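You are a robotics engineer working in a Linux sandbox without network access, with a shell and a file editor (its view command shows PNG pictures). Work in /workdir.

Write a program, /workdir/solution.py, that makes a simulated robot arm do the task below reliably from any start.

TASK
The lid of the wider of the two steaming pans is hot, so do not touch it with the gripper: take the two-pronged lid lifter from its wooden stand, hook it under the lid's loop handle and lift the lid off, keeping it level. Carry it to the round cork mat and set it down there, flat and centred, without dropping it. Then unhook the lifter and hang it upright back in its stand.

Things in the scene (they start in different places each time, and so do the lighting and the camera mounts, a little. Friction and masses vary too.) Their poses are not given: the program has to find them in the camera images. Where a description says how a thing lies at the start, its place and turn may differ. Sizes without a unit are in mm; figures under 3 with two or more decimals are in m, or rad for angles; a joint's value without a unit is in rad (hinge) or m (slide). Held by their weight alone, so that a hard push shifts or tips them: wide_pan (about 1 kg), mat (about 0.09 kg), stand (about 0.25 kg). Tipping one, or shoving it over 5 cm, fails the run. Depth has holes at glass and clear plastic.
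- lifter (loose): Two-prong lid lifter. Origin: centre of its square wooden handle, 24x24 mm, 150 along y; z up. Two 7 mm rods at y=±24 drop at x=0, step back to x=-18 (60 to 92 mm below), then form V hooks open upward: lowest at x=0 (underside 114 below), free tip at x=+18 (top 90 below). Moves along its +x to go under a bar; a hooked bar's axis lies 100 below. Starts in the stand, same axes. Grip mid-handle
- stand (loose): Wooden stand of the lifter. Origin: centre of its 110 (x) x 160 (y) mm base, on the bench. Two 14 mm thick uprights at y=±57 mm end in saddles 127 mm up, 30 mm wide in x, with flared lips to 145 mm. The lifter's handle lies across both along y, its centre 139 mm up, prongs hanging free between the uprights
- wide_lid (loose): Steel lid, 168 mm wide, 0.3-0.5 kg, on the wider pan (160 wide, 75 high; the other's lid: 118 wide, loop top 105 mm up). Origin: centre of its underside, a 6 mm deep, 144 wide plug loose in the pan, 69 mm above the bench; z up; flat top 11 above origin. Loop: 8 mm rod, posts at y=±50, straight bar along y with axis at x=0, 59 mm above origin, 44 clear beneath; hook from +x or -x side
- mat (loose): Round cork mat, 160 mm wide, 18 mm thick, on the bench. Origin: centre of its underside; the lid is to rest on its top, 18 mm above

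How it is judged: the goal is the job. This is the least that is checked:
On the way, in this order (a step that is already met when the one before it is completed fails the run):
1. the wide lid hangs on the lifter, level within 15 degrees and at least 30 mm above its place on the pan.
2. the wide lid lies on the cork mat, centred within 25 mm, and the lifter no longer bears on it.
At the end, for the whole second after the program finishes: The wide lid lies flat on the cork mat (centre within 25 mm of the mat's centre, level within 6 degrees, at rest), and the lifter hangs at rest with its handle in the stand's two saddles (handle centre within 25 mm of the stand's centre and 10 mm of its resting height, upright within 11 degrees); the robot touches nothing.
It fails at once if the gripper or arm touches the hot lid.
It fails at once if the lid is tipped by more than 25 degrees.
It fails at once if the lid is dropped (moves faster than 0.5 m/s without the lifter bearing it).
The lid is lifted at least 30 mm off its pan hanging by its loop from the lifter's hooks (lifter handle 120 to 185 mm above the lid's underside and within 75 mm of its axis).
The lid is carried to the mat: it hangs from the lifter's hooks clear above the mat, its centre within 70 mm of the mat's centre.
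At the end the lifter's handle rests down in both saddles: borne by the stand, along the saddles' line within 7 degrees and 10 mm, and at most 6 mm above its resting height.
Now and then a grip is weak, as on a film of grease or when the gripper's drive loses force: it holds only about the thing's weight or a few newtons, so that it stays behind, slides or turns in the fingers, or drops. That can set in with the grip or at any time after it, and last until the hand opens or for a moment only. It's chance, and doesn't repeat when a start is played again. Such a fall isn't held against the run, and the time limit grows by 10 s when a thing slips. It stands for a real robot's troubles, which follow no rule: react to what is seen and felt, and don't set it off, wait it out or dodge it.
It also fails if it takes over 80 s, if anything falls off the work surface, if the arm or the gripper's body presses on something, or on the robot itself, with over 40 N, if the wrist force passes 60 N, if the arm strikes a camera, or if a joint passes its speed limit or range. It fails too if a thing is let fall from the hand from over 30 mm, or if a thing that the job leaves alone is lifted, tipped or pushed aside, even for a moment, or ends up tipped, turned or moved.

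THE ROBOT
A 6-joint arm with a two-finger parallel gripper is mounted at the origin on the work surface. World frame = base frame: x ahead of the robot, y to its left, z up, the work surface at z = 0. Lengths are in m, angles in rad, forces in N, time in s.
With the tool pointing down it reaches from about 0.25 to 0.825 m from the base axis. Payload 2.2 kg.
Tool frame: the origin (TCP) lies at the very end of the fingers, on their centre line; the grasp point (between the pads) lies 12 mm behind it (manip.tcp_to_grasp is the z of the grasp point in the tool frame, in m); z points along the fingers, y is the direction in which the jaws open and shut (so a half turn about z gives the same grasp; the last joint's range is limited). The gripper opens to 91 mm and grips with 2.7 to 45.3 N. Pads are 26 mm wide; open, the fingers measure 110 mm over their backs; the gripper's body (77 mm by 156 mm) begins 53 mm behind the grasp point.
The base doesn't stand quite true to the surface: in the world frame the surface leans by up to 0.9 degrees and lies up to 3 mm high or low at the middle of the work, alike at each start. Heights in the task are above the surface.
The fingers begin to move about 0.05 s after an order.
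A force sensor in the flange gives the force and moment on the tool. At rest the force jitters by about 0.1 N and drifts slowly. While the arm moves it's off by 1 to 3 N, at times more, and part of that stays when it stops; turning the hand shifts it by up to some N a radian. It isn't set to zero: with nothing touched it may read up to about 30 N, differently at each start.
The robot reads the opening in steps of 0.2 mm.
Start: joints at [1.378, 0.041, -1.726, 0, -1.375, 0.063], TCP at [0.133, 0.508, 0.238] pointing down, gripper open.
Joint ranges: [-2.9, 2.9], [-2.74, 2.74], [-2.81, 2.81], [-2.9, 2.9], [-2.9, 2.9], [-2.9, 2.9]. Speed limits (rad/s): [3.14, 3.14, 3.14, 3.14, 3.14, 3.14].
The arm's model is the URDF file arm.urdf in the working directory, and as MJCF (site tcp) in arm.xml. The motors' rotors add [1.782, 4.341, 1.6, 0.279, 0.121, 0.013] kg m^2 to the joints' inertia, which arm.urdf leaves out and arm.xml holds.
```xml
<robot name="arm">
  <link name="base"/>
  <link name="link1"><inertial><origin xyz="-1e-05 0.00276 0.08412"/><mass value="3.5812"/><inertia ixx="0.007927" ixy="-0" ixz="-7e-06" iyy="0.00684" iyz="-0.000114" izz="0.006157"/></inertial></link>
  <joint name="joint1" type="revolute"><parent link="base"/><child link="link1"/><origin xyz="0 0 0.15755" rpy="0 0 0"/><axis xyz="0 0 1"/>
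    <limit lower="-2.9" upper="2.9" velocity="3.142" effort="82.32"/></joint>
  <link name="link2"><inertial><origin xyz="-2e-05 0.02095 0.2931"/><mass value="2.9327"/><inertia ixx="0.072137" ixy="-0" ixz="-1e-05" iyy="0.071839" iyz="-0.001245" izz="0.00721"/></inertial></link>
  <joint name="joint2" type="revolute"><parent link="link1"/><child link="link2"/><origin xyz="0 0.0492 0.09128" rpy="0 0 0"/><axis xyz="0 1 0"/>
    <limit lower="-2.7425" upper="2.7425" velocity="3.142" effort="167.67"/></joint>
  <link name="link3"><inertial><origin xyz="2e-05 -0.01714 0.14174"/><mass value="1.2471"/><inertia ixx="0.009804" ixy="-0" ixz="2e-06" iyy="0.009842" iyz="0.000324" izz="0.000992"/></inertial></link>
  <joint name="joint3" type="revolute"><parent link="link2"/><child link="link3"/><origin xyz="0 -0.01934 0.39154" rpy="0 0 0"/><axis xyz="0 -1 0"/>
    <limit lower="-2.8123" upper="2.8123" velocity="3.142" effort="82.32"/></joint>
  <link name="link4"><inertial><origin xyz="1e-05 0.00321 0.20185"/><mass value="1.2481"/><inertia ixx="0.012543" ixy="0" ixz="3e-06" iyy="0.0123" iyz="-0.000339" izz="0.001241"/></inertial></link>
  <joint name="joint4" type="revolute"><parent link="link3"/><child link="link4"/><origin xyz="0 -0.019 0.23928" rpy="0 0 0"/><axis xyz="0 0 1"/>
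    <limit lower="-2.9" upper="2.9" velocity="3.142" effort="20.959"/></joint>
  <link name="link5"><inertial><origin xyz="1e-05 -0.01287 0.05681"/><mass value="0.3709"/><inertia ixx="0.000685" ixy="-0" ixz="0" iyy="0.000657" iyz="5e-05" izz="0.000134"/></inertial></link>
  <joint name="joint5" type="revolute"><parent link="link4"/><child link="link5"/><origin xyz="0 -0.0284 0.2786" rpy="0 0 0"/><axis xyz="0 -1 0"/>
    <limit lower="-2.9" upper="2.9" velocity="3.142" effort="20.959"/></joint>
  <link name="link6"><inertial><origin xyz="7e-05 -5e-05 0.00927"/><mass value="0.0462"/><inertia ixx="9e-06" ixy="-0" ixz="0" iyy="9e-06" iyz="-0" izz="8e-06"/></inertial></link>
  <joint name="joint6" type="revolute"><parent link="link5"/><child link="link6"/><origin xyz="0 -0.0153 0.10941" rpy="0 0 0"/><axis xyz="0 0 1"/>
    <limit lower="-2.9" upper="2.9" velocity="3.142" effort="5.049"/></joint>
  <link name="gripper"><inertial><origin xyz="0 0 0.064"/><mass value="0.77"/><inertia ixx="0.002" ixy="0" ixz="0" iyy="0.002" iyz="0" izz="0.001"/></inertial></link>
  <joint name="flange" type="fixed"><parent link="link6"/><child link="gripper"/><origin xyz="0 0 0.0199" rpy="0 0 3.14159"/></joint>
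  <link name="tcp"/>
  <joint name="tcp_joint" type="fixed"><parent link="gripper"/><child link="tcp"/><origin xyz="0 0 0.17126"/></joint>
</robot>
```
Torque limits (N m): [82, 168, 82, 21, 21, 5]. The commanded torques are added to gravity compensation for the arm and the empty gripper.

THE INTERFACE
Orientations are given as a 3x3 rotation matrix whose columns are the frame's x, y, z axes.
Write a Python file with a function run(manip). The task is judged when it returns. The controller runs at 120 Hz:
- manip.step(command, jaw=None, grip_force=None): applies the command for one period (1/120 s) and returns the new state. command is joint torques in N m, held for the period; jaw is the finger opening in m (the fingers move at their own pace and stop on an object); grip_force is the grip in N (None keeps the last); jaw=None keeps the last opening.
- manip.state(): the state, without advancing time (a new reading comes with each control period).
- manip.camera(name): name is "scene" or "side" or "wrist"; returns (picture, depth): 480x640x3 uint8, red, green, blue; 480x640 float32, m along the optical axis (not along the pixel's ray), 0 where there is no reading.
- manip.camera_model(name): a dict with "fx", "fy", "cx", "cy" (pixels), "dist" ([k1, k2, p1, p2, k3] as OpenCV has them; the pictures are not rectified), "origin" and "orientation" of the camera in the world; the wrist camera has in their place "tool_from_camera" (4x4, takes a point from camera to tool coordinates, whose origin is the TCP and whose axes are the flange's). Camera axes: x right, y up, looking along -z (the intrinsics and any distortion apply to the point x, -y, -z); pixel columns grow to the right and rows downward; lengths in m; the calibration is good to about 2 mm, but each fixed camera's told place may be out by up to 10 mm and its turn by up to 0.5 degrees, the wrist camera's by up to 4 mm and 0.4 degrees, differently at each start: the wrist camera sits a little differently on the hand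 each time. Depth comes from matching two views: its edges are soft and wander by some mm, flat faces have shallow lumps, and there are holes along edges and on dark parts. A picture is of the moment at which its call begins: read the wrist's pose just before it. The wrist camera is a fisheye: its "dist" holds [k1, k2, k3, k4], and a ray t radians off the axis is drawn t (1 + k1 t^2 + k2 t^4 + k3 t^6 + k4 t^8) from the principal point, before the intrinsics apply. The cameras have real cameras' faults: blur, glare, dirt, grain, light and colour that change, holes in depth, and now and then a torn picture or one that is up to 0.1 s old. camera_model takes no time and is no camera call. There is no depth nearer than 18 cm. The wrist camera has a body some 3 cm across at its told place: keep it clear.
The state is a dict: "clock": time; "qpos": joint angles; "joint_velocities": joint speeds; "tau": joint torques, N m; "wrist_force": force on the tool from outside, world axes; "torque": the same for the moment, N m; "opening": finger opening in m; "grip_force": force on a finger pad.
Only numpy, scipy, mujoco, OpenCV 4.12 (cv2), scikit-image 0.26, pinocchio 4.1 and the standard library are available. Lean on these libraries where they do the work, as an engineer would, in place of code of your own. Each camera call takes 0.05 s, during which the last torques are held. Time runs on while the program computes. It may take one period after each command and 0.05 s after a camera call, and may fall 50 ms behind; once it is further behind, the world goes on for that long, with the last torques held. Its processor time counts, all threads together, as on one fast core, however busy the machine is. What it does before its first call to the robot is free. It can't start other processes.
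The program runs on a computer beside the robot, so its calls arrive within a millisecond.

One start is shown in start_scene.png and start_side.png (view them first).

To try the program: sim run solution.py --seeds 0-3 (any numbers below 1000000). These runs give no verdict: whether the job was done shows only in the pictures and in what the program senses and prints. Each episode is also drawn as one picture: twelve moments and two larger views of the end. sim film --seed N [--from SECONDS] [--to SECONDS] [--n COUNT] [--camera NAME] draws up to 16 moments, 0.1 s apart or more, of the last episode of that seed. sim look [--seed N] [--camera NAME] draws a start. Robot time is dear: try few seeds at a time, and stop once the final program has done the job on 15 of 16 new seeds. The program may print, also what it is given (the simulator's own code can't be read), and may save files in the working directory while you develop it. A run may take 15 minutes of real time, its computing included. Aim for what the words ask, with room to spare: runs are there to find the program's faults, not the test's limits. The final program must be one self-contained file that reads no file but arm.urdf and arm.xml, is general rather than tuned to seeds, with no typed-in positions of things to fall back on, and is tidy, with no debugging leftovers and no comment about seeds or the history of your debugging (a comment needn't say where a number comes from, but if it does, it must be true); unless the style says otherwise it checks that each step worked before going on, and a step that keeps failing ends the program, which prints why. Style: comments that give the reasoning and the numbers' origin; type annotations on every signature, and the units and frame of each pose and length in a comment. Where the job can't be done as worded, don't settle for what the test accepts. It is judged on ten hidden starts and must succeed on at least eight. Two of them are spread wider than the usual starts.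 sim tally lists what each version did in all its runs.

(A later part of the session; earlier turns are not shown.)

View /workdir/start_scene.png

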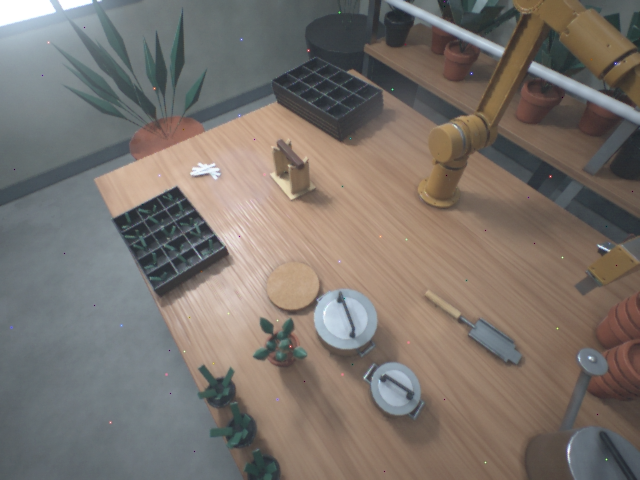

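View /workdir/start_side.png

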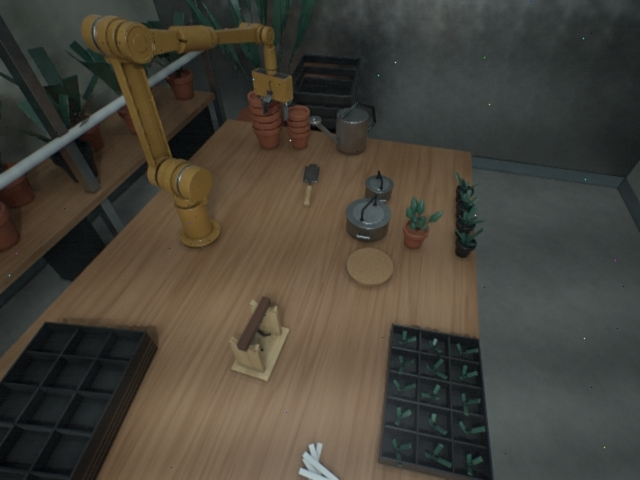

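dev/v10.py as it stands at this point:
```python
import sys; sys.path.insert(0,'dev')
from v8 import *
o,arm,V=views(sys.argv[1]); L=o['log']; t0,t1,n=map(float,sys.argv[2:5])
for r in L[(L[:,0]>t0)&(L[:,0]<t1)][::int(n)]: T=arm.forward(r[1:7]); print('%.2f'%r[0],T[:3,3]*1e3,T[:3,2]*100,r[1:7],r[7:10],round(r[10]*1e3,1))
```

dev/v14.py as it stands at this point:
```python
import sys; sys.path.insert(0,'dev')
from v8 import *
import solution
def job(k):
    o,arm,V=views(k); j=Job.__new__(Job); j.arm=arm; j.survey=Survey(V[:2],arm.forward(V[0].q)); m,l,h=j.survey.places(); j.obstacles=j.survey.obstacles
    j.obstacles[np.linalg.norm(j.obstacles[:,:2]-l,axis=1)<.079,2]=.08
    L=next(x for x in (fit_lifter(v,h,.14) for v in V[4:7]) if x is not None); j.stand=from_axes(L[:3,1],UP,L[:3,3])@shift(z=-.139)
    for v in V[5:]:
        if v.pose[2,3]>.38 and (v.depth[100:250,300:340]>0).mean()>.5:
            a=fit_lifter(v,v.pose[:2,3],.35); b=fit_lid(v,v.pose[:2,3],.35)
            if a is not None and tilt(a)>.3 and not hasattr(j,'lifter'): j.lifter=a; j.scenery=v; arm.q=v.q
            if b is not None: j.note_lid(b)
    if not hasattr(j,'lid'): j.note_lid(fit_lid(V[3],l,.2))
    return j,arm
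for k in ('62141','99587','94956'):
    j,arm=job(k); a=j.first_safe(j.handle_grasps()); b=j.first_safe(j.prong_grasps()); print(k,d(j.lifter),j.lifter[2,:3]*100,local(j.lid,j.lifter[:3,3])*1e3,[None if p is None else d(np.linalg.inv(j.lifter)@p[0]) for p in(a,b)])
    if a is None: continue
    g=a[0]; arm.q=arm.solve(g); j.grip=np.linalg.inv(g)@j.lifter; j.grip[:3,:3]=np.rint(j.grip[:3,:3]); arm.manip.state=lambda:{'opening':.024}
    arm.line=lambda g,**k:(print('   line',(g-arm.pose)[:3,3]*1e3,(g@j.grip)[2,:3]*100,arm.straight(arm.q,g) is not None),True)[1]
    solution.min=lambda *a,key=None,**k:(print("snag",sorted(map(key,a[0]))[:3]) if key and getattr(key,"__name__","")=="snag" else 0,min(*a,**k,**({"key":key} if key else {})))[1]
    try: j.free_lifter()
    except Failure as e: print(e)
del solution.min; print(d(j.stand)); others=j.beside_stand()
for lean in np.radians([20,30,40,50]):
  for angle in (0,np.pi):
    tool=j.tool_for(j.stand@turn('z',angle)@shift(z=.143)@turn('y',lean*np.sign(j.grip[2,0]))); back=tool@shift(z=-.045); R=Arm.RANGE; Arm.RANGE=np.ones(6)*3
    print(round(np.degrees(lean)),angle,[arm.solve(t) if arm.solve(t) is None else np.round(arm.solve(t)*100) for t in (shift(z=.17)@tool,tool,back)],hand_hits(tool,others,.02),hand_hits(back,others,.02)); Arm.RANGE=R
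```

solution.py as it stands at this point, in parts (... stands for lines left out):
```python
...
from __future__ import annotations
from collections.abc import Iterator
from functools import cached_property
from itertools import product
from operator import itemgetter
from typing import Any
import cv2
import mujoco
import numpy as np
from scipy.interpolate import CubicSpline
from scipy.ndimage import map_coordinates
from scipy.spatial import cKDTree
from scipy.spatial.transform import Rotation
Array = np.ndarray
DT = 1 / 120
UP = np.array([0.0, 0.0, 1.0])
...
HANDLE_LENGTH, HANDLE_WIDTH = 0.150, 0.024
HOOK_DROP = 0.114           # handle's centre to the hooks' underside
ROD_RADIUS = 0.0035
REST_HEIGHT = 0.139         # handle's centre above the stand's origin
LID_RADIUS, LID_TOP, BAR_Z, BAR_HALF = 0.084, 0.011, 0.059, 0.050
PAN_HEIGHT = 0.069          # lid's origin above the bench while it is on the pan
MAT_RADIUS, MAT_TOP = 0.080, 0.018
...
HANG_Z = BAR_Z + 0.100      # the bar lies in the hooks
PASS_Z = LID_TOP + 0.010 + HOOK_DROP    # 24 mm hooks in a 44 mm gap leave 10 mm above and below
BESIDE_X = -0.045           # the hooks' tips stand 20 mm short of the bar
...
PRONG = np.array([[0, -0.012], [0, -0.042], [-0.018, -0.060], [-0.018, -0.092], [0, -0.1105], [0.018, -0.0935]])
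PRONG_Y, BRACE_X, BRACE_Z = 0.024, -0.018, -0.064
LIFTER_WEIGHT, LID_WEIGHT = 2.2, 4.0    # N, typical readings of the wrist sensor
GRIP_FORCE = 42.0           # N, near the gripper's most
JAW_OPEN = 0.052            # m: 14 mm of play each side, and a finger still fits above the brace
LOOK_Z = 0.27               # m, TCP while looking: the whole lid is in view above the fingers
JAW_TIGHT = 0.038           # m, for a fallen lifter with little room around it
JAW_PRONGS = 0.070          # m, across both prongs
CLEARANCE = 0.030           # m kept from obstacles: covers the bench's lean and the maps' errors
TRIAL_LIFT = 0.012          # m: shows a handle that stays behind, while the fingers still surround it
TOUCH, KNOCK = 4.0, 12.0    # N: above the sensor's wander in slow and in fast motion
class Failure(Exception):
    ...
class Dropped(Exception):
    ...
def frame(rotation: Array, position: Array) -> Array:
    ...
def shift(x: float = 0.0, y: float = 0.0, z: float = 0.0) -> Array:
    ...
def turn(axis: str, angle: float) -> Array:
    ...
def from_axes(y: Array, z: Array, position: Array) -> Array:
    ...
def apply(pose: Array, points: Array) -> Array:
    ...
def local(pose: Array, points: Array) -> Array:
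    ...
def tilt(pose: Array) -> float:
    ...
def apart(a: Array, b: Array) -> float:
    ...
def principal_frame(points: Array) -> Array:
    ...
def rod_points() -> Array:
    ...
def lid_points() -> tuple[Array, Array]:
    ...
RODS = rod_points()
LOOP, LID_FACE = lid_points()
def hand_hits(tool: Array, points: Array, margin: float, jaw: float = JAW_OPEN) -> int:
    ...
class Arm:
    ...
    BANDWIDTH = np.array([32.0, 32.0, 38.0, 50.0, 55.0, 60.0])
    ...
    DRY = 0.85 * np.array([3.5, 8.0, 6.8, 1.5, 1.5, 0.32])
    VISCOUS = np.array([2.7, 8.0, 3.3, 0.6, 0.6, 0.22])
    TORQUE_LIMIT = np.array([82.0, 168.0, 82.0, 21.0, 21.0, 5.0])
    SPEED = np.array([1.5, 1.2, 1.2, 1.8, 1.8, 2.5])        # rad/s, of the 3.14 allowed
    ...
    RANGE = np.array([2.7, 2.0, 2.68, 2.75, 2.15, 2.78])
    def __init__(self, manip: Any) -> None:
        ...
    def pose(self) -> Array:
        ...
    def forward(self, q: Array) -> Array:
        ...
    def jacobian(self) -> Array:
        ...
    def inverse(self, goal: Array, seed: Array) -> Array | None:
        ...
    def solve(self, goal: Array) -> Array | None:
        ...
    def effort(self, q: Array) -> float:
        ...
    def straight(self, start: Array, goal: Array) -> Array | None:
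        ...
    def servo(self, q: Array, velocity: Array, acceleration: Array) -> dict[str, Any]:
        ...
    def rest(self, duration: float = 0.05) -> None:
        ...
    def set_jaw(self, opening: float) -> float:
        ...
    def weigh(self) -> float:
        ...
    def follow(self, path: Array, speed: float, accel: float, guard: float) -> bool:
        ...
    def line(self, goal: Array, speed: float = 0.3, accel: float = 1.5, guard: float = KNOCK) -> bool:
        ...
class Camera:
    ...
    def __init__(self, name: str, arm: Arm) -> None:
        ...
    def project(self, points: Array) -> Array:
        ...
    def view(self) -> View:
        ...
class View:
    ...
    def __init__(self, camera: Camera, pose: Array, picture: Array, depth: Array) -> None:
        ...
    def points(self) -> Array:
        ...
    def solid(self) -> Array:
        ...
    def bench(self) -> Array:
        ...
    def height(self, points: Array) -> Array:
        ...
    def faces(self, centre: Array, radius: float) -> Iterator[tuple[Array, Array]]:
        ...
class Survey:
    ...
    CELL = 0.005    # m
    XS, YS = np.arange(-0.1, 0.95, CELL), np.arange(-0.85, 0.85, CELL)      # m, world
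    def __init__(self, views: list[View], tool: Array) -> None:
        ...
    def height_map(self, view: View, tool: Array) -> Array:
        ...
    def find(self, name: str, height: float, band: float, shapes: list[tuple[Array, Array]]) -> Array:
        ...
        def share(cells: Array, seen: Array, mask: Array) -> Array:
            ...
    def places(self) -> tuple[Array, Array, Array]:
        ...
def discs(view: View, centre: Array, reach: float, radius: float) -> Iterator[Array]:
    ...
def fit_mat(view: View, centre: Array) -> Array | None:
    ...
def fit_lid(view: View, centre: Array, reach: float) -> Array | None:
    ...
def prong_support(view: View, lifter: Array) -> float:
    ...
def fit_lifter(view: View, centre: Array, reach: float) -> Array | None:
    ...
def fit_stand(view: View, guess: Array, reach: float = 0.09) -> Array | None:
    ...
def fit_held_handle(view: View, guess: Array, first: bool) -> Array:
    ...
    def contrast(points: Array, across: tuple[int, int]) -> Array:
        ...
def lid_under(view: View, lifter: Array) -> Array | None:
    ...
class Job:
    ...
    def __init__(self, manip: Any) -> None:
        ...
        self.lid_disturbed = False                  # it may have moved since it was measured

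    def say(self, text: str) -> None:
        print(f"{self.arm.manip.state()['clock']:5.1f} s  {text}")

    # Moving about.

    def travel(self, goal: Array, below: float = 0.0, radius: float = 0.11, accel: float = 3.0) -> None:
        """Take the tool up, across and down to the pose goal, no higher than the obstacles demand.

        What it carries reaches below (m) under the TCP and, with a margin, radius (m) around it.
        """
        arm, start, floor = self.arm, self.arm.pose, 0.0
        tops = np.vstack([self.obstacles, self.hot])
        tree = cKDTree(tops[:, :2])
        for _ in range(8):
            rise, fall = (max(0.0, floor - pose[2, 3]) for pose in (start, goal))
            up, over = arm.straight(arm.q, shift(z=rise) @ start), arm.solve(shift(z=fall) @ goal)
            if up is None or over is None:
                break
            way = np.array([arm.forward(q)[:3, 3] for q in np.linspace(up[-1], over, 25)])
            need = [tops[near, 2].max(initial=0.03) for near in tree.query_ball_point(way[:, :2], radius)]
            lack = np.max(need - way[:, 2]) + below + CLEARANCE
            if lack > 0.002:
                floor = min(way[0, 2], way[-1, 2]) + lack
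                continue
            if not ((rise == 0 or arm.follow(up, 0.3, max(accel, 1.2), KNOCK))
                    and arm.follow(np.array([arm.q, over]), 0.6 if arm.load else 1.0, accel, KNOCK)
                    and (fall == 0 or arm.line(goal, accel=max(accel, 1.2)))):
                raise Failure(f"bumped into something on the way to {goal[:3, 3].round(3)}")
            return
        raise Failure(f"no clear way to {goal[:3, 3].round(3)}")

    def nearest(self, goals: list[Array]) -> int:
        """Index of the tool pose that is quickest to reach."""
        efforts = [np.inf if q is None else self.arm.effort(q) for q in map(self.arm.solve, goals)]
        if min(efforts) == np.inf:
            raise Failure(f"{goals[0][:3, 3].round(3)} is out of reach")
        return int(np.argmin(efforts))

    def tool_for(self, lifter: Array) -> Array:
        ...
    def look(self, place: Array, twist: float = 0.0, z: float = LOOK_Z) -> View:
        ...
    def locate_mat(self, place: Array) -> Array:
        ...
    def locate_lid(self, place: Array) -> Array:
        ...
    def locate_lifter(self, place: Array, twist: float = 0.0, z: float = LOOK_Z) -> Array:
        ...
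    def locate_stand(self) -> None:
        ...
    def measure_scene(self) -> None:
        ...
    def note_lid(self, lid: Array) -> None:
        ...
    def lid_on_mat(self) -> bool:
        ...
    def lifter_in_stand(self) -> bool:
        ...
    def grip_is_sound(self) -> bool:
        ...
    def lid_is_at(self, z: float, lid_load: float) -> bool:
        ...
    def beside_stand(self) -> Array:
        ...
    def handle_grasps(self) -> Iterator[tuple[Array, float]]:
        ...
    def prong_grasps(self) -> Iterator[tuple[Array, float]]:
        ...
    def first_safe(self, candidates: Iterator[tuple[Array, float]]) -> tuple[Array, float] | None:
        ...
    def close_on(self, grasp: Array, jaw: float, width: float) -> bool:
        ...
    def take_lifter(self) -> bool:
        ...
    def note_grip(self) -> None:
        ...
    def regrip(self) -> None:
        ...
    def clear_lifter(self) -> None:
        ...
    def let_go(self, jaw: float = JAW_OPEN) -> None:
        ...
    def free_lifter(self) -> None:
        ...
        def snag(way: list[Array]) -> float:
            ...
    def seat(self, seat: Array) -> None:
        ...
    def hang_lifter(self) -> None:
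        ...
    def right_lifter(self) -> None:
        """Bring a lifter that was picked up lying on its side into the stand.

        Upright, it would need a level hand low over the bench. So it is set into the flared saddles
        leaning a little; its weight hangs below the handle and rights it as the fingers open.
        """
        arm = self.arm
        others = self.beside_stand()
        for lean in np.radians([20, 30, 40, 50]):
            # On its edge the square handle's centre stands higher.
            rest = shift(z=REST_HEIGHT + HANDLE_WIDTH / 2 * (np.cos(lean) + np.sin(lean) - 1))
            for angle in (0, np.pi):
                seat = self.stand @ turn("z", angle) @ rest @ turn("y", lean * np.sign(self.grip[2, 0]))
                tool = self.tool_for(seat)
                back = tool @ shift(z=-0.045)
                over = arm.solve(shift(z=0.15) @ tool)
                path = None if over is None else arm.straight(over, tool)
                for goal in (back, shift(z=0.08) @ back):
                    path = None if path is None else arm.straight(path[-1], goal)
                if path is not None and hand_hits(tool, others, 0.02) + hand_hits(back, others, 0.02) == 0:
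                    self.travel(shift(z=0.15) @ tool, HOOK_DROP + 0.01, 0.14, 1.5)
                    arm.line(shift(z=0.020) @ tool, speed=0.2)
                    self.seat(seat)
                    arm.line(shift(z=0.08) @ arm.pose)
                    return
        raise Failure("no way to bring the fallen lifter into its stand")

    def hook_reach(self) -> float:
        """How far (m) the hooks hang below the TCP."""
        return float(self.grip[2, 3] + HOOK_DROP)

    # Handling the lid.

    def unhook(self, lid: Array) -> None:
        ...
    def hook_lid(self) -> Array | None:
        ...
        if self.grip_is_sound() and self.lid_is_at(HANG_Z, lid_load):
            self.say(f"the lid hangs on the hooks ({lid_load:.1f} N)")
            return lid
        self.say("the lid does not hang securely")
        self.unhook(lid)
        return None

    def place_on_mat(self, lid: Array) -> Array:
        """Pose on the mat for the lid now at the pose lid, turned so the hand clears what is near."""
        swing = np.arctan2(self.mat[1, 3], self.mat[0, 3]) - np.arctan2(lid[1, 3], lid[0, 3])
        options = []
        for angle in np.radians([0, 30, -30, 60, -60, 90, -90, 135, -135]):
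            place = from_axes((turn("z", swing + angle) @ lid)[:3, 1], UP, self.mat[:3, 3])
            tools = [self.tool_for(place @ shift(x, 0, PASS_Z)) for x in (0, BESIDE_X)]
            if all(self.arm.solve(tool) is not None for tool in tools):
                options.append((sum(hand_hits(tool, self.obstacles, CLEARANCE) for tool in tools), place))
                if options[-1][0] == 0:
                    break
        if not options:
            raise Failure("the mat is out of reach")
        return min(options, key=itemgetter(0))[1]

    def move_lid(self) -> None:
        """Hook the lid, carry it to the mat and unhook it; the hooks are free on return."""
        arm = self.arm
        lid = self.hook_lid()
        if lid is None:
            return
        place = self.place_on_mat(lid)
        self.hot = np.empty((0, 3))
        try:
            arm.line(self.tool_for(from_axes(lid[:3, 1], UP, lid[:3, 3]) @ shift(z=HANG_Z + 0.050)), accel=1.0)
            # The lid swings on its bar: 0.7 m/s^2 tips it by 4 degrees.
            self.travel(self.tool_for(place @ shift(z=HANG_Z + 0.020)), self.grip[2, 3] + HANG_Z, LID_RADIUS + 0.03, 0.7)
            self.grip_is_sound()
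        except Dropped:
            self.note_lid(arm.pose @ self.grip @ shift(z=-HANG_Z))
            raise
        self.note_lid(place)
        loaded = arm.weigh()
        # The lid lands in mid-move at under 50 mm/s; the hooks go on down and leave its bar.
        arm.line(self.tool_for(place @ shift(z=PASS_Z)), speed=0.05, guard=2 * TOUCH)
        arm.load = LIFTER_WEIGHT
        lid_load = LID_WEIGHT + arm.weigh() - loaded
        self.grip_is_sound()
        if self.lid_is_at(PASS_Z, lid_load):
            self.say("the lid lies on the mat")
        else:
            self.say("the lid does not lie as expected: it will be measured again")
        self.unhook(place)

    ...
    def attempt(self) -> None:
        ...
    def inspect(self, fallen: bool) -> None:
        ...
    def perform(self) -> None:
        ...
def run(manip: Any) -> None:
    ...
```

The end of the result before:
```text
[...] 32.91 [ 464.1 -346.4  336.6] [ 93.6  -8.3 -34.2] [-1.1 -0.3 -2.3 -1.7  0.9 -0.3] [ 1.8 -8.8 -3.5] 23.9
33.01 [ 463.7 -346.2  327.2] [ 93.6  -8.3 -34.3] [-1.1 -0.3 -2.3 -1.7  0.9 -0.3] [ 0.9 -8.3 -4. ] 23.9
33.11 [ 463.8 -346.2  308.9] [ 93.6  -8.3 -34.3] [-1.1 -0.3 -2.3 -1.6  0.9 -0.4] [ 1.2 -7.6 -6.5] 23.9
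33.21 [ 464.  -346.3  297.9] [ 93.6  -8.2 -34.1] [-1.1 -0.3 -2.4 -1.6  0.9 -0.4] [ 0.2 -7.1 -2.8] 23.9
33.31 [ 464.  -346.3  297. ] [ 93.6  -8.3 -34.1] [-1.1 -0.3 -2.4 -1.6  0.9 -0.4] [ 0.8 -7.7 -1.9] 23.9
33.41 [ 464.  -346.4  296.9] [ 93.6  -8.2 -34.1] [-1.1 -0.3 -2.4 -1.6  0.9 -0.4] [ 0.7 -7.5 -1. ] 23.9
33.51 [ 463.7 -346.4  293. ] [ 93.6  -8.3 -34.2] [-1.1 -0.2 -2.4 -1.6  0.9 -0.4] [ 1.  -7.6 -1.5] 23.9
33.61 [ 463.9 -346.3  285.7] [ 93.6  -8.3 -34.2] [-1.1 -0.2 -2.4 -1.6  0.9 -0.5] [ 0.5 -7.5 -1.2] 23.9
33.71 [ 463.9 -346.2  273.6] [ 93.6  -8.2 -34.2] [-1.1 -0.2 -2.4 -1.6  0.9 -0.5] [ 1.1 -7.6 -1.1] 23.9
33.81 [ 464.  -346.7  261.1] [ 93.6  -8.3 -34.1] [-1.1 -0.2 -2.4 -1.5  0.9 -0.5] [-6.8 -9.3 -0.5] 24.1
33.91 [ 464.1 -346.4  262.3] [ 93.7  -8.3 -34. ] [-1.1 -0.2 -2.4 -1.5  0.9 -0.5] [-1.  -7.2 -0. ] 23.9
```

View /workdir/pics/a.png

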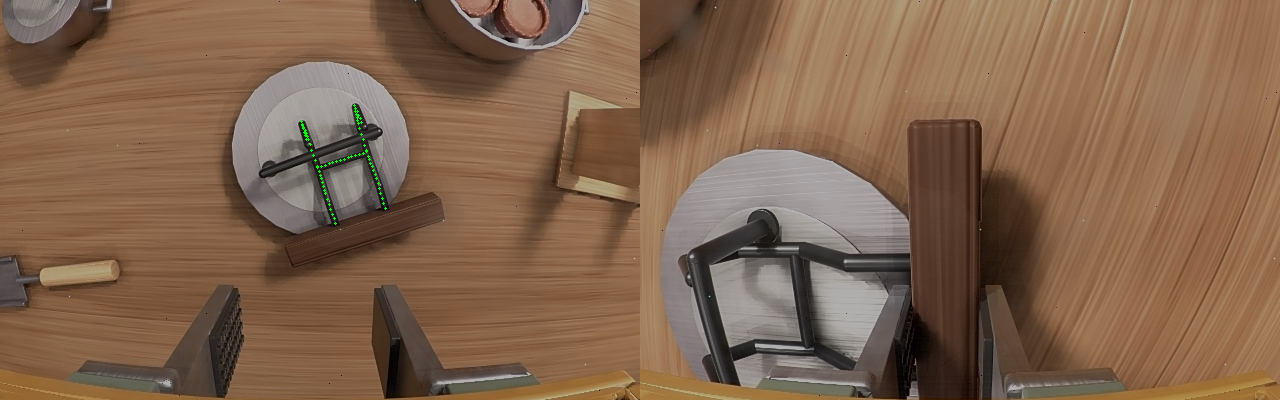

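```bash
cd /workdir; python3 dev/v10.py 17979 25.1 29 18; sed -i "s/for k in ('62141','99587','94956'):/for k in sys.argv[1:]:/; s/^del solution.min.*/sys.exit()/" dev/v14.py; python3 dev/v14.py 17979;  sed -n '/def free_lifter/,/def seat/p' solution.py
```

```text
25.11 [368.1 -41.2  39.1] [  9.4   2.9 -99.5] [-0.1 -0.2 -2.4  0.  -0.9  1.2] [ 1.4 -6.8  2.4] 23.9
25.38 [368.1 -41.2  39.1] [  9.4   2.9 -99.5] [-0.1 -0.2 -2.4  0.  -0.9  1.2] [ 0.6 -6.9  2.4] 23.9
25.52 [368.3 -40.8  40.8] [  7.2   2.2 -99.7] [-0.  -0.2 -2.4  0.  -0.9  1.2] [ 0.8 -6.9 -1.9] 23.9
25.68 [369.6 -40.3  46.5] [   1.5    0.2 -100. ] [-0.  -0.2 -2.3  0.  -1.   1.2] [ 0.8 -7.1 -3. ] 23.9
25.82 [372.  -39.6  55.5] [ -7.3  -2.8 -99.7] [ 0.  -0.1 -2.3 -0.  -1.1  1.3] [ 1.2 -7.4 -2.6] 23.9
25.98 [374.4 -38.7  65.6] [-17.2  -6.2 -98.3] [ 0.  -0.  -2.2 -0.1 -1.2  1.3] [ 1.2 -6.9 -2.7] 23.9
26.12 [376.6 -38.   74.4] [-25.8  -9.1 -96.2] [ 0.   0.  -2.1 -0.1 -1.3  1.3] [ 2.  -6.5 -2. ] 23.9
26.27 [377.9 -37.5  80. ] [-31.1 -11.  -94.4] [ 0.1  0.1 -2.1 -0.1 -1.3  1.3] [ 0.6 -6.4 -2.2] 23.9
26.43 [378.4 -37.3  82. ] [-32.9 -11.6 -93.7] [ 0.1  0.1 -2.  -0.1 -1.3  1.3] [ 0.6 -6.5 -2.2] 23.9
26.57 [378.4 -37.3  82. ] [-33.  -11.6 -93.7] [ 0.1  0.1 -2.  -0.1 -1.3  1.3] [ 0.3 -6.8 -2.4] 23.9
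26.73 [378.  -37.3  82. ] [-33.  -11.6 -93.7] [ 0.1  0.1 -2.  -0.1 -1.3  1.3] [ 0.6 -6.7 -2.8] 23.9
26.88 [375.  -37.5  82.1] [-33.  -11.6 -93.7] [ 0.1  0.1 -2.1 -0.1 -1.3  1.3] [ 1.1 -6.9 -2.1] 23.9
27.02 [369.1 -37.3  82.2] [-33.1 -11.6 -93.6] [ 0.1  0.1 -2.1 -0.1 -1.3  1.3] [ 1.3 -7.3 -2.3] 23.9
27.18 [361.  -37.3  82.1] [-33.  -11.7 -93.7] [ 0.1  0.1 -2.1 -0.1 -1.3  1.4] [ 2.4 -6.7 -2. ] 23.9
27.32 [351.1 -37.4  82. ] [-33.  -11.7 -93.7] [ 0.1  0.  -2.1 -0.1 -1.3  1.4] [ 3.3 -6.8 -3.4] 23.9
27.48 [340.6 -37.3  82.1] [-33.  -11.6 -93.7] [ 0.1  0.  -2.1 -0.1 -1.3  1.4] [ 2.3 -7.3 -3.8] 23.9
27.62 [331.3 -37.3  82. ] [-33.  -11.6 -93.7] [ 0.1 -0.  -2.2 -0.1 -1.3  1.4] [ 1.4 -6.3 -2.8] 23.9
27.77 [324.4 -37.4  81.9] [-32.9 -11.6 -93.7] [ 0.1 -0.  -2.2 -0.1 -1.3  1.4] [ 2.  -7.3 -3. ] 23.9
27.93 [320.3 -37.4  81.9] [-32.9 -11.6 -93.7] [ 0.1 -0.1 -2.2 -0.1 -1.3  1.4] [ 2.  -6.6 -2.8] 23.9
28.07 [319.  -37.4  81.9] [-32.8 -11.6 -93.7] [ 0.1 -0.1 -2.2 -0.1 -1.3  1.4] [ 1.8 -6.5 -2.9] 23.9
28.23 [318.6 -37.5  82. ] [-33.  -11.6 -93.7] [ 0.1 -0.1 -2.2 -0.1 -1.3  1.4] [ 1.7 -6.4 -3.1] 23.9
28.38 [318.2 -37.5  83.6] [-33.  -11.6 -93.7] [ 0.1 -0.1 -2.2 -0.1 -1.4  1.4] [ 1.4 -6.3 -3.6] 23.9
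28.52 [318.2 -37.6  94.7] [-33.  -11.6 -93.7] [ 0.1 -0.1 -2.2 -0.1 -1.4  1.4] [ 1.2 -7.2 -3.7] 23.9
28.68 [318.3 -37.4 117.7] [-33.  -11.6 -93.7] [ 0.1 -0.1 -2.2 -0.1 -1.4  1.3] [ 1.9 -6.3 -7. ] 23.9
28.82 [318.3 -37.5 152.9] [-33.  -11.6 -93.7] [ 0.1 -0.2 -2.1 -0.1 -1.5  1.3] [-0.  -7.2 -7. ] 23.9
28.98 [318.4 -37.3 195.7] [-33.  -11.6 -93.7] [ 0.1 -0.2 -2.1 -0.1 -1.6  1.3] [ 1.5 -7.1 -6.5] 23.9
17979 [367.5 -41.2  43.8] yaw -162.7 tilt 95.6 [99.5 -0.2 -9.7] [-82.1 -11.9  22.9] ['[-5.  0.  0.] yaw -90.0 tilt 90.0', '[ -7.    0.  -41.3] yaw 180.0 tilt 84.4']
snag [0.000418606402312162, 0.00045212954070469484, 0.0009683683434432082]
   line [10.5  3.8 43.2] [93.7 -0.5 35. ] True
   line [-49.5   3.8  43.2] [93.7 -0.5 35. ] True
    def free_lifter(self) -> None:
        """Raise the gripped lifter off what it rests on, and out of the lid's loop if it fell there."""
        held = self.arm.pose @ self.grip
        loop, jaw = cKDTree(apply(self.lid, LOOP)), self.arm.manip.state()["opening"]

        def snag(way: list[Array]) -> float:
            """How deep (m) the rods cut into the loop on going through those poses and then up."""
            stops = [apply(pose, RODS) for pose in (held, *way, shift(z=0.1) @ way[-1])]
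            path = np.vstack([np.linspace(a, b, 30) for a, b in zip(stops[:-1], stops[1:])])
            gaps = loop.query(path, distance_upper_bound=0.01)[0].min(axis=1)
            cuts = np.maximum(0, 0.010 - gaps)      # they touch at 7.5 mm, so 2.5 mm is to spare
            return float(cuts[15:].max() + cuts.mean())     # it may start out touching

        straight_up = shift(z=TRIAL_LIFT) @ held
        if snag([straight_up]) == 0:
            self.arm.line(self.tool_for(straight_up), speed=0.07)
            return
        # Lying flat, the hooks span 43 mm and jam in the 44 mm gap; tipped about their heels they pass.
        self.lid_disturbed = True
        heel = shift(BRACE_X, 0, -0.092)
        ways = [[straight_up]]
        normal = self.lid[:3, 2]
        along = held[:3, 1] - normal * (held[:3, 1] @ normal)
        outward = np.cross(normal, along / np.linalg.norm(along)) * np.sign(held[:3, 0] @ normal)
        poses = [shift(z=0.002) @ held]
        for slope in np.radians([20, 35]):
            tipped = from_axes(along, np.cos(slope) * outward + np.sin(slope) * normal, (held @ heel)[:3, 3]) @ np.linalg.inv(heel)
            tipped = shift(z=LID_TOP + ROD_RADIUS + 0.003 - local(self.lid, apply(tipped, RODS))[:, 2].min()) @ tipped
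            if tipped[2, 3] > held[2, 3]:
                poses.append(tipped)
        for tipped in poses:
            for heading, rise in product(np.radians(np.arange(0, 360, 30)), (0.0, 0.04)):
                pull = np.array([0.06 * np.cos(heading), 0.06 * np.sin(heading), rise])
                tools = [self.tool_for(shift(*part * pull) @ tipped) for part in (0, 0.5, 1)]
                if not any(hand_hits(tool, self.hot, 0.005, jaw) for tool in tools):
                    ways.append([tipped, shift(*pull) @ tipped])
        way = min(ways, key=snag)
        # The pan slides at about 4 N, so the pull is guarded below that.
        if snag(way) > 0.005 or not all(self.arm.line(self.tool_for(pose), speed=0.07, guard=guard)
                                        for pose, guard in zip(way, (2 * TOUCH, 2.5))):
            raise Failure("the lifter is caught in the lid's loop and cannot be freed")

    def seat(self, seat: Array) -> None:
```

```bash
cd /workdir; python3 - <<'EOF'
s=open('solution.py').read()
def rep(a,b,n=1):
    global s
    assert s.count(a)==n,a; s=s.replace(a,b)
def between(a,b,new):
    global s
    i=s.index(a); j=s.index(b,i); s=s[:i]+new+s[j:]
between("    def travel(","    def nearest",'''    def route(self, goal: Array, below: float, radius: float) -> tuple[Array, Array] | None:
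        """A way to the tool pose goal, no higher than the obstacles demand: up, across and down.

        What the hand carries reaches below (m) under the TCP and, with a margin, radius (m) around it.
        Returns the joint waypoints of the rise, and the joints at the end of the crossing.
        """
        arm, start, floor = self.arm, self.arm.pose, 0.0
        tops = np.vstack([self.obstacles, self.hot])
        tree = cKDTree(tops[:, :2])
        for _ in range(10):
            rise, fall = (max(0.0, floor - pose[2, 3]) for pose in (start, goal))
            up, over = arm.straight(arm.q, shift(z=rise) @ start), arm.solve(shift(z=fall) @ goal)
            if up is None or over is None:
                break
            way = np.array([arm.forward(q)[:3, 3] for q in np.linspace(up[-1], over, 25)])
            need = [tops[near, 2].max(initial=0.0) for near in tree.query_ball_point(way[:, :2], radius)]
            lack = np.max(need - way[:, 2]) + below + CLEARANCE
            if lack < 0.002:
                return up, over
            floor = min(way[0, 2], way[-1, 2]) + lack
        return None

    def travel(self, goal: Array, below: float = 0.0, radius: float = 0.11, accel: float = 3.0) -> None:
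        """Take the tool along its route to the pose goal, crossing at no more than accel (m/s^2)."""
        arm, route = self.arm, self.route(goal, below, radius)
        if route is None:
            raise Failure(f"no clear way to {goal[:3, 3].round(3)}")
        up, over = route
        # Going up or down swings nothing, and a load that slips should not be flung far.
        vertical, speed = max(accel, 1.2), 0.6 if arm.load else 1.0
        clear = np.allclose(up[0], up[-1], atol=1e-3) or arm.follow(up, 0.3, vertical, KNOCK)
        clear = clear and arm.follow(np.array([arm.q, over]), speed, accel, KNOCK)
        clear = clear and (np.allclose(arm.pose, goal, atol=1e-3) or arm.line(goal, accel=vertical))
        if not clear:
            raise Failure(f"bumped into something on the way to {goal[:3, 3].round(3)}")

''')
between("    def free_lifter(","    def seat(",'''    def snag(self, way: list[Array]) -> float:
        """How far (m) the held lifter's rods fall short of a 6 mm gap from the lid's loop.

        The lifter goes through the poses in way and then straight up.
        """
        stops = [apply(pose, RODS) for pose in (self.arm.pose @ self.grip, *way, shift(z=0.1) @ way[-1])]
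        path = np.vstack([np.linspace(a, b, 30) for a, b in zip(stops[:-1], stops[1:])])
        wanted = ROD_RADIUS + 0.004 + 0.006     # between the rods' axes
        gaps = cKDTree(apply(self.lid, LOOP)).query(path, distance_upper_bound=wanted)[0].min(axis=1)
        lack = np.maximum(0, wanted - gaps)
        return float(lack[20:].max() + lack.mean())     # it may start out touching

    def ways_out(self) -> Iterator[list[Array]]:
        """Ways to draw the held lifter out of the lid's loop: a pose to take, and one to pull to."""
        held, normal = self.arm.pose @ self.grip, self.lid[:3, 2]
        poses = [shift(z=0.002) @ held]
        # Lying flat, the hooks span 43 mm and jam in the 44 mm gap; tipped on their heels they pass.
        heel = shift(BRACE_X, 0, PRONG[3, 1])
        along = held[:3, 1] - normal * (held[:3, 1] @ normal)
        outward = np.cross(normal, along / np.linalg.norm(along)) * np.sign(held[:3, 0] @ normal)
        for slope in np.radians([35, 45]):
            upward = np.cos(slope) * outward + np.sin(slope) * normal
            tipped = from_axes(along, upward, (held @ heel)[:3, 3]) @ np.linalg.inv(heel)
            tipped = shift(z=LID_TOP + ROD_RADIUS + 0.003 - local(self.lid, apply(tipped, RODS))[:, 2].min()) @ tipped
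            if tipped[2, 3] > held[2, 3] and self.arm.straight(self.arm.q, self.tool_for(tipped)) is not None:
                poses.append(tipped)
        jaw = self.arm.manip.state()["opening"]
        for pose, heading, rise in product(poses, np.radians(np.arange(0, 360, 30)), (0.0, 0.04)):
            pull = np.array([0.06 * np.cos(heading), 0.06 * np.sin(heading), rise])
            tools = [self.tool_for(shift(*part * pull) @ pose) for part in (0, 0.5, 1)]
            if not any(hand_hits(tool, self.hot, 0.005, jaw) for tool in tools):
                yield [pose, shift(*pull) @ pose]

    def free_lifter(self) -> None:
        """Raise the gripped lifter off what it rests on, and out of the lid's loop if it fell there."""
        arm = self.arm
        straight_up = [shift(z=TRIAL_LIFT) @ arm.pose @ self.grip]
        if self.snag(straight_up) == 0:
            arm.line(self.tool_for(straight_up[0]), speed=0.07)
            return
        self.lid_disturbed = True
        way = min([straight_up, *self.ways_out()], key=self.snag)
        # The pan slides at about 4 N, so the pull is guarded below that.
        if self.snag(way) < 0.009 and all(arm.line(self.tool_for(pose), speed=0.07, guard=guard)
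                                          for pose, guard in zip(way, (2 * TOUCH, 2.5))):
            before = arm.weigh()
            arm.line(shift(z=0.025) @ arm.pose, speed=0.1)
            if arm.weigh() - before < LID_WEIGHT / 2:       # the lid has not come along
                return
            arm.line(shift(z=-0.025) @ arm.pose, speed=0.05)
        raise Failure("the lifter is caught in the lid's loop and cannot be freed")

''')
between("        others = self.beside_stand()\n","    def hook_reach",'''        others = self.beside_stand()
        load = (HOOK_DROP + 0.01, 0.14)     # m below and around the TCP, however the hand turns
        for lean, angle in product(np.radians([20, 30, 40, 50]), (0, np.pi)):
            # On its edge the square handle's centre stands higher.
            rest = shift(z=REST_HEIGHT + HANDLE_WIDTH / 2 * (np.cos(lean) + np.sin(lean) - 1))
            seat = self.stand @ turn("z", angle) @ rest @ turn("y", lean * np.sign(self.grip[2, 0]))
            tool = self.tool_for(seat)
            over, back = shift(z=0.15) @ tool, tool @ shift(z=-0.045)
            if hand_hits(tool, others, 0.02) or hand_hits(back, others, 0.02):
                continue
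            route = self.route(over, *load)
            path = None if route is None else arm.straight(route[1], tool)
            for goal in (back, shift(z=0.08) @ back):
                path = None if path is None else arm.straight(path[-1], goal)
            if path is not None:
                self.travel(over, *load, accel=1.5)
                arm.line(shift(z=0.020) @ tool, speed=0.2)
                self.seat(seat)
                arm.line(shift(z=0.08) @ arm.pose)
                return
        raise Failure("no way to bring the fallen lifter into its stand")

''')
open('solution.py','w').write(s)
EOF
sed -i 's/^    arm.line=lambda/    arm.weigh=lambda:0; arm.line=lambda/' dev/v14.py; sed -i 's/^sys.exit()//' dev/v14.py; python3 dev/v14.py 17979 62141 2>&1 | head -12
rm -f data/claim*; cat > dev/fault.json <<'EOF'
{"94956":{"kind":"drop","at":"hook_lid","delay":1.7,"last":0.3},
"17979":{"kind":"weak","at":"place_on_mat","delay":2.4,"last":100}}
EOF
time sim run dev/wrap.py --seeds 24-25
```

```text
17979 [367.5 -41.2  43.8] yaw -162.7 tilt 95.6 [99.5 -0.2 -9.7] [-82.1 -11.9  22.9] ['[-5.  0.  0.] yaw -90.0 tilt 90.0', '[ -7.    0.  -41.3] yaw 180.0 tilt 84.4']
snag [0.0051982943706582385, 0.005258136618795662, 0.006044178452298707]
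   line [35.5 12.3 73.9] [70.1 -0.5 71.3] True
   line [-24.5  12.3  73.9] [70.1 -0.5 71.3] True
   line [ 0.  0. 25.] [99.5 -0.2 -9.7] True
62141 [514.5 291.   90.7] yaw -149.9 tilt 108.1 [ 91.   27.6 -31. ] [  96.3 -224.4   74. ] ['[-11.   0.  -0.] yaw 90.0 tilt 90.0', '[-10.9  -3.3 -38.3] yaw 180.0 tilt 71.9']
   line [ 0.  0. 12.] [ 91.   27.6 -31. ] True
Traceback (most recent call last):
  File "/workdir/dev/v14.py", line 27, in <module>
    print(round(np.degrees(lean)),angle,[arm.solve(t) if arm.solve(t) is None else np.round(arm.solve(t)*100) for t in (shift(z=.17)@tool,tool,back)],hand_hits(tool,others,.02),hand_hits(back,others,.02)); Arm.RANGE=R
                                                                                                                                                                     ^^^^^^
NameError: name 'others' is not defined
seed 24: ran (60.98 s, 0.58 s of it while the program computed)
  peaks (forces smoothed over 0.04 s; joint_speed as a share of its limit): {'wrist_N': 7.55, 'joint_speed': 0.8}
  printed:
    key 94956 {'kind': 'drop', 'at': 'hook_lid', 'delay': 1.7, 'last': 0.3}
      6.0 s  mat at [0.492 0.395 0.015], lid at [0.468 0.012 0.07 ], stand at [ 0.376 -0.225  0.004]
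    [inject drop at 11.1]
     12.0 s  the lifter has slipped out of the fingers
     42.4 s  the lid hangs on the hooks (4.2 N)
     47.5 s  the lid lies on the mat
     59.7 s  done: lid 0.6 mm from the mat's centre and 0.6 degrees from level, handle [-0.6  0.3  0.1] mm from its seat
seed 25: ran (46.73 s, 0.54 s of it while the program computed)
  peaks (forces smoothed over 0.04 s; joint_speed as a share of its limit): {'wrist_N': 8.06, 'joint_speed': 0.8}
  printed:
    key 17979 {'kind': 'weak', 'at': 'place_on_mat', 'delay': 2.4, 'last': 100}
      6.8 s  mat at [0.441 0.007 0.02 ], lid at [ 0.62  -0.174  0.072], stand at [ 0.459 -0.346  0.006]
     10.3 s  the handle has slipped 12 mm down and -0 mm along, and turned 0 degrees
     18.0 s  the lid hangs on the hooks (4.9 N)
    [inject weak at 20.4]
     20.9 s  the lifter has slipped out of the fingers
     45.4 s  done: lid 7.6 mm from the mat's centre and 0.5 degrees from level, handle [-3.6  0.3  0.5] mm from its seat
seed 24 drawn, picture: /workdir/pics/film_35_24.png
seed 25 drawn, picture: /workdir/pics/film_35_25.png
2 run

real	1m36.201s
user	0m0.031s
sys	0m0.004s
```

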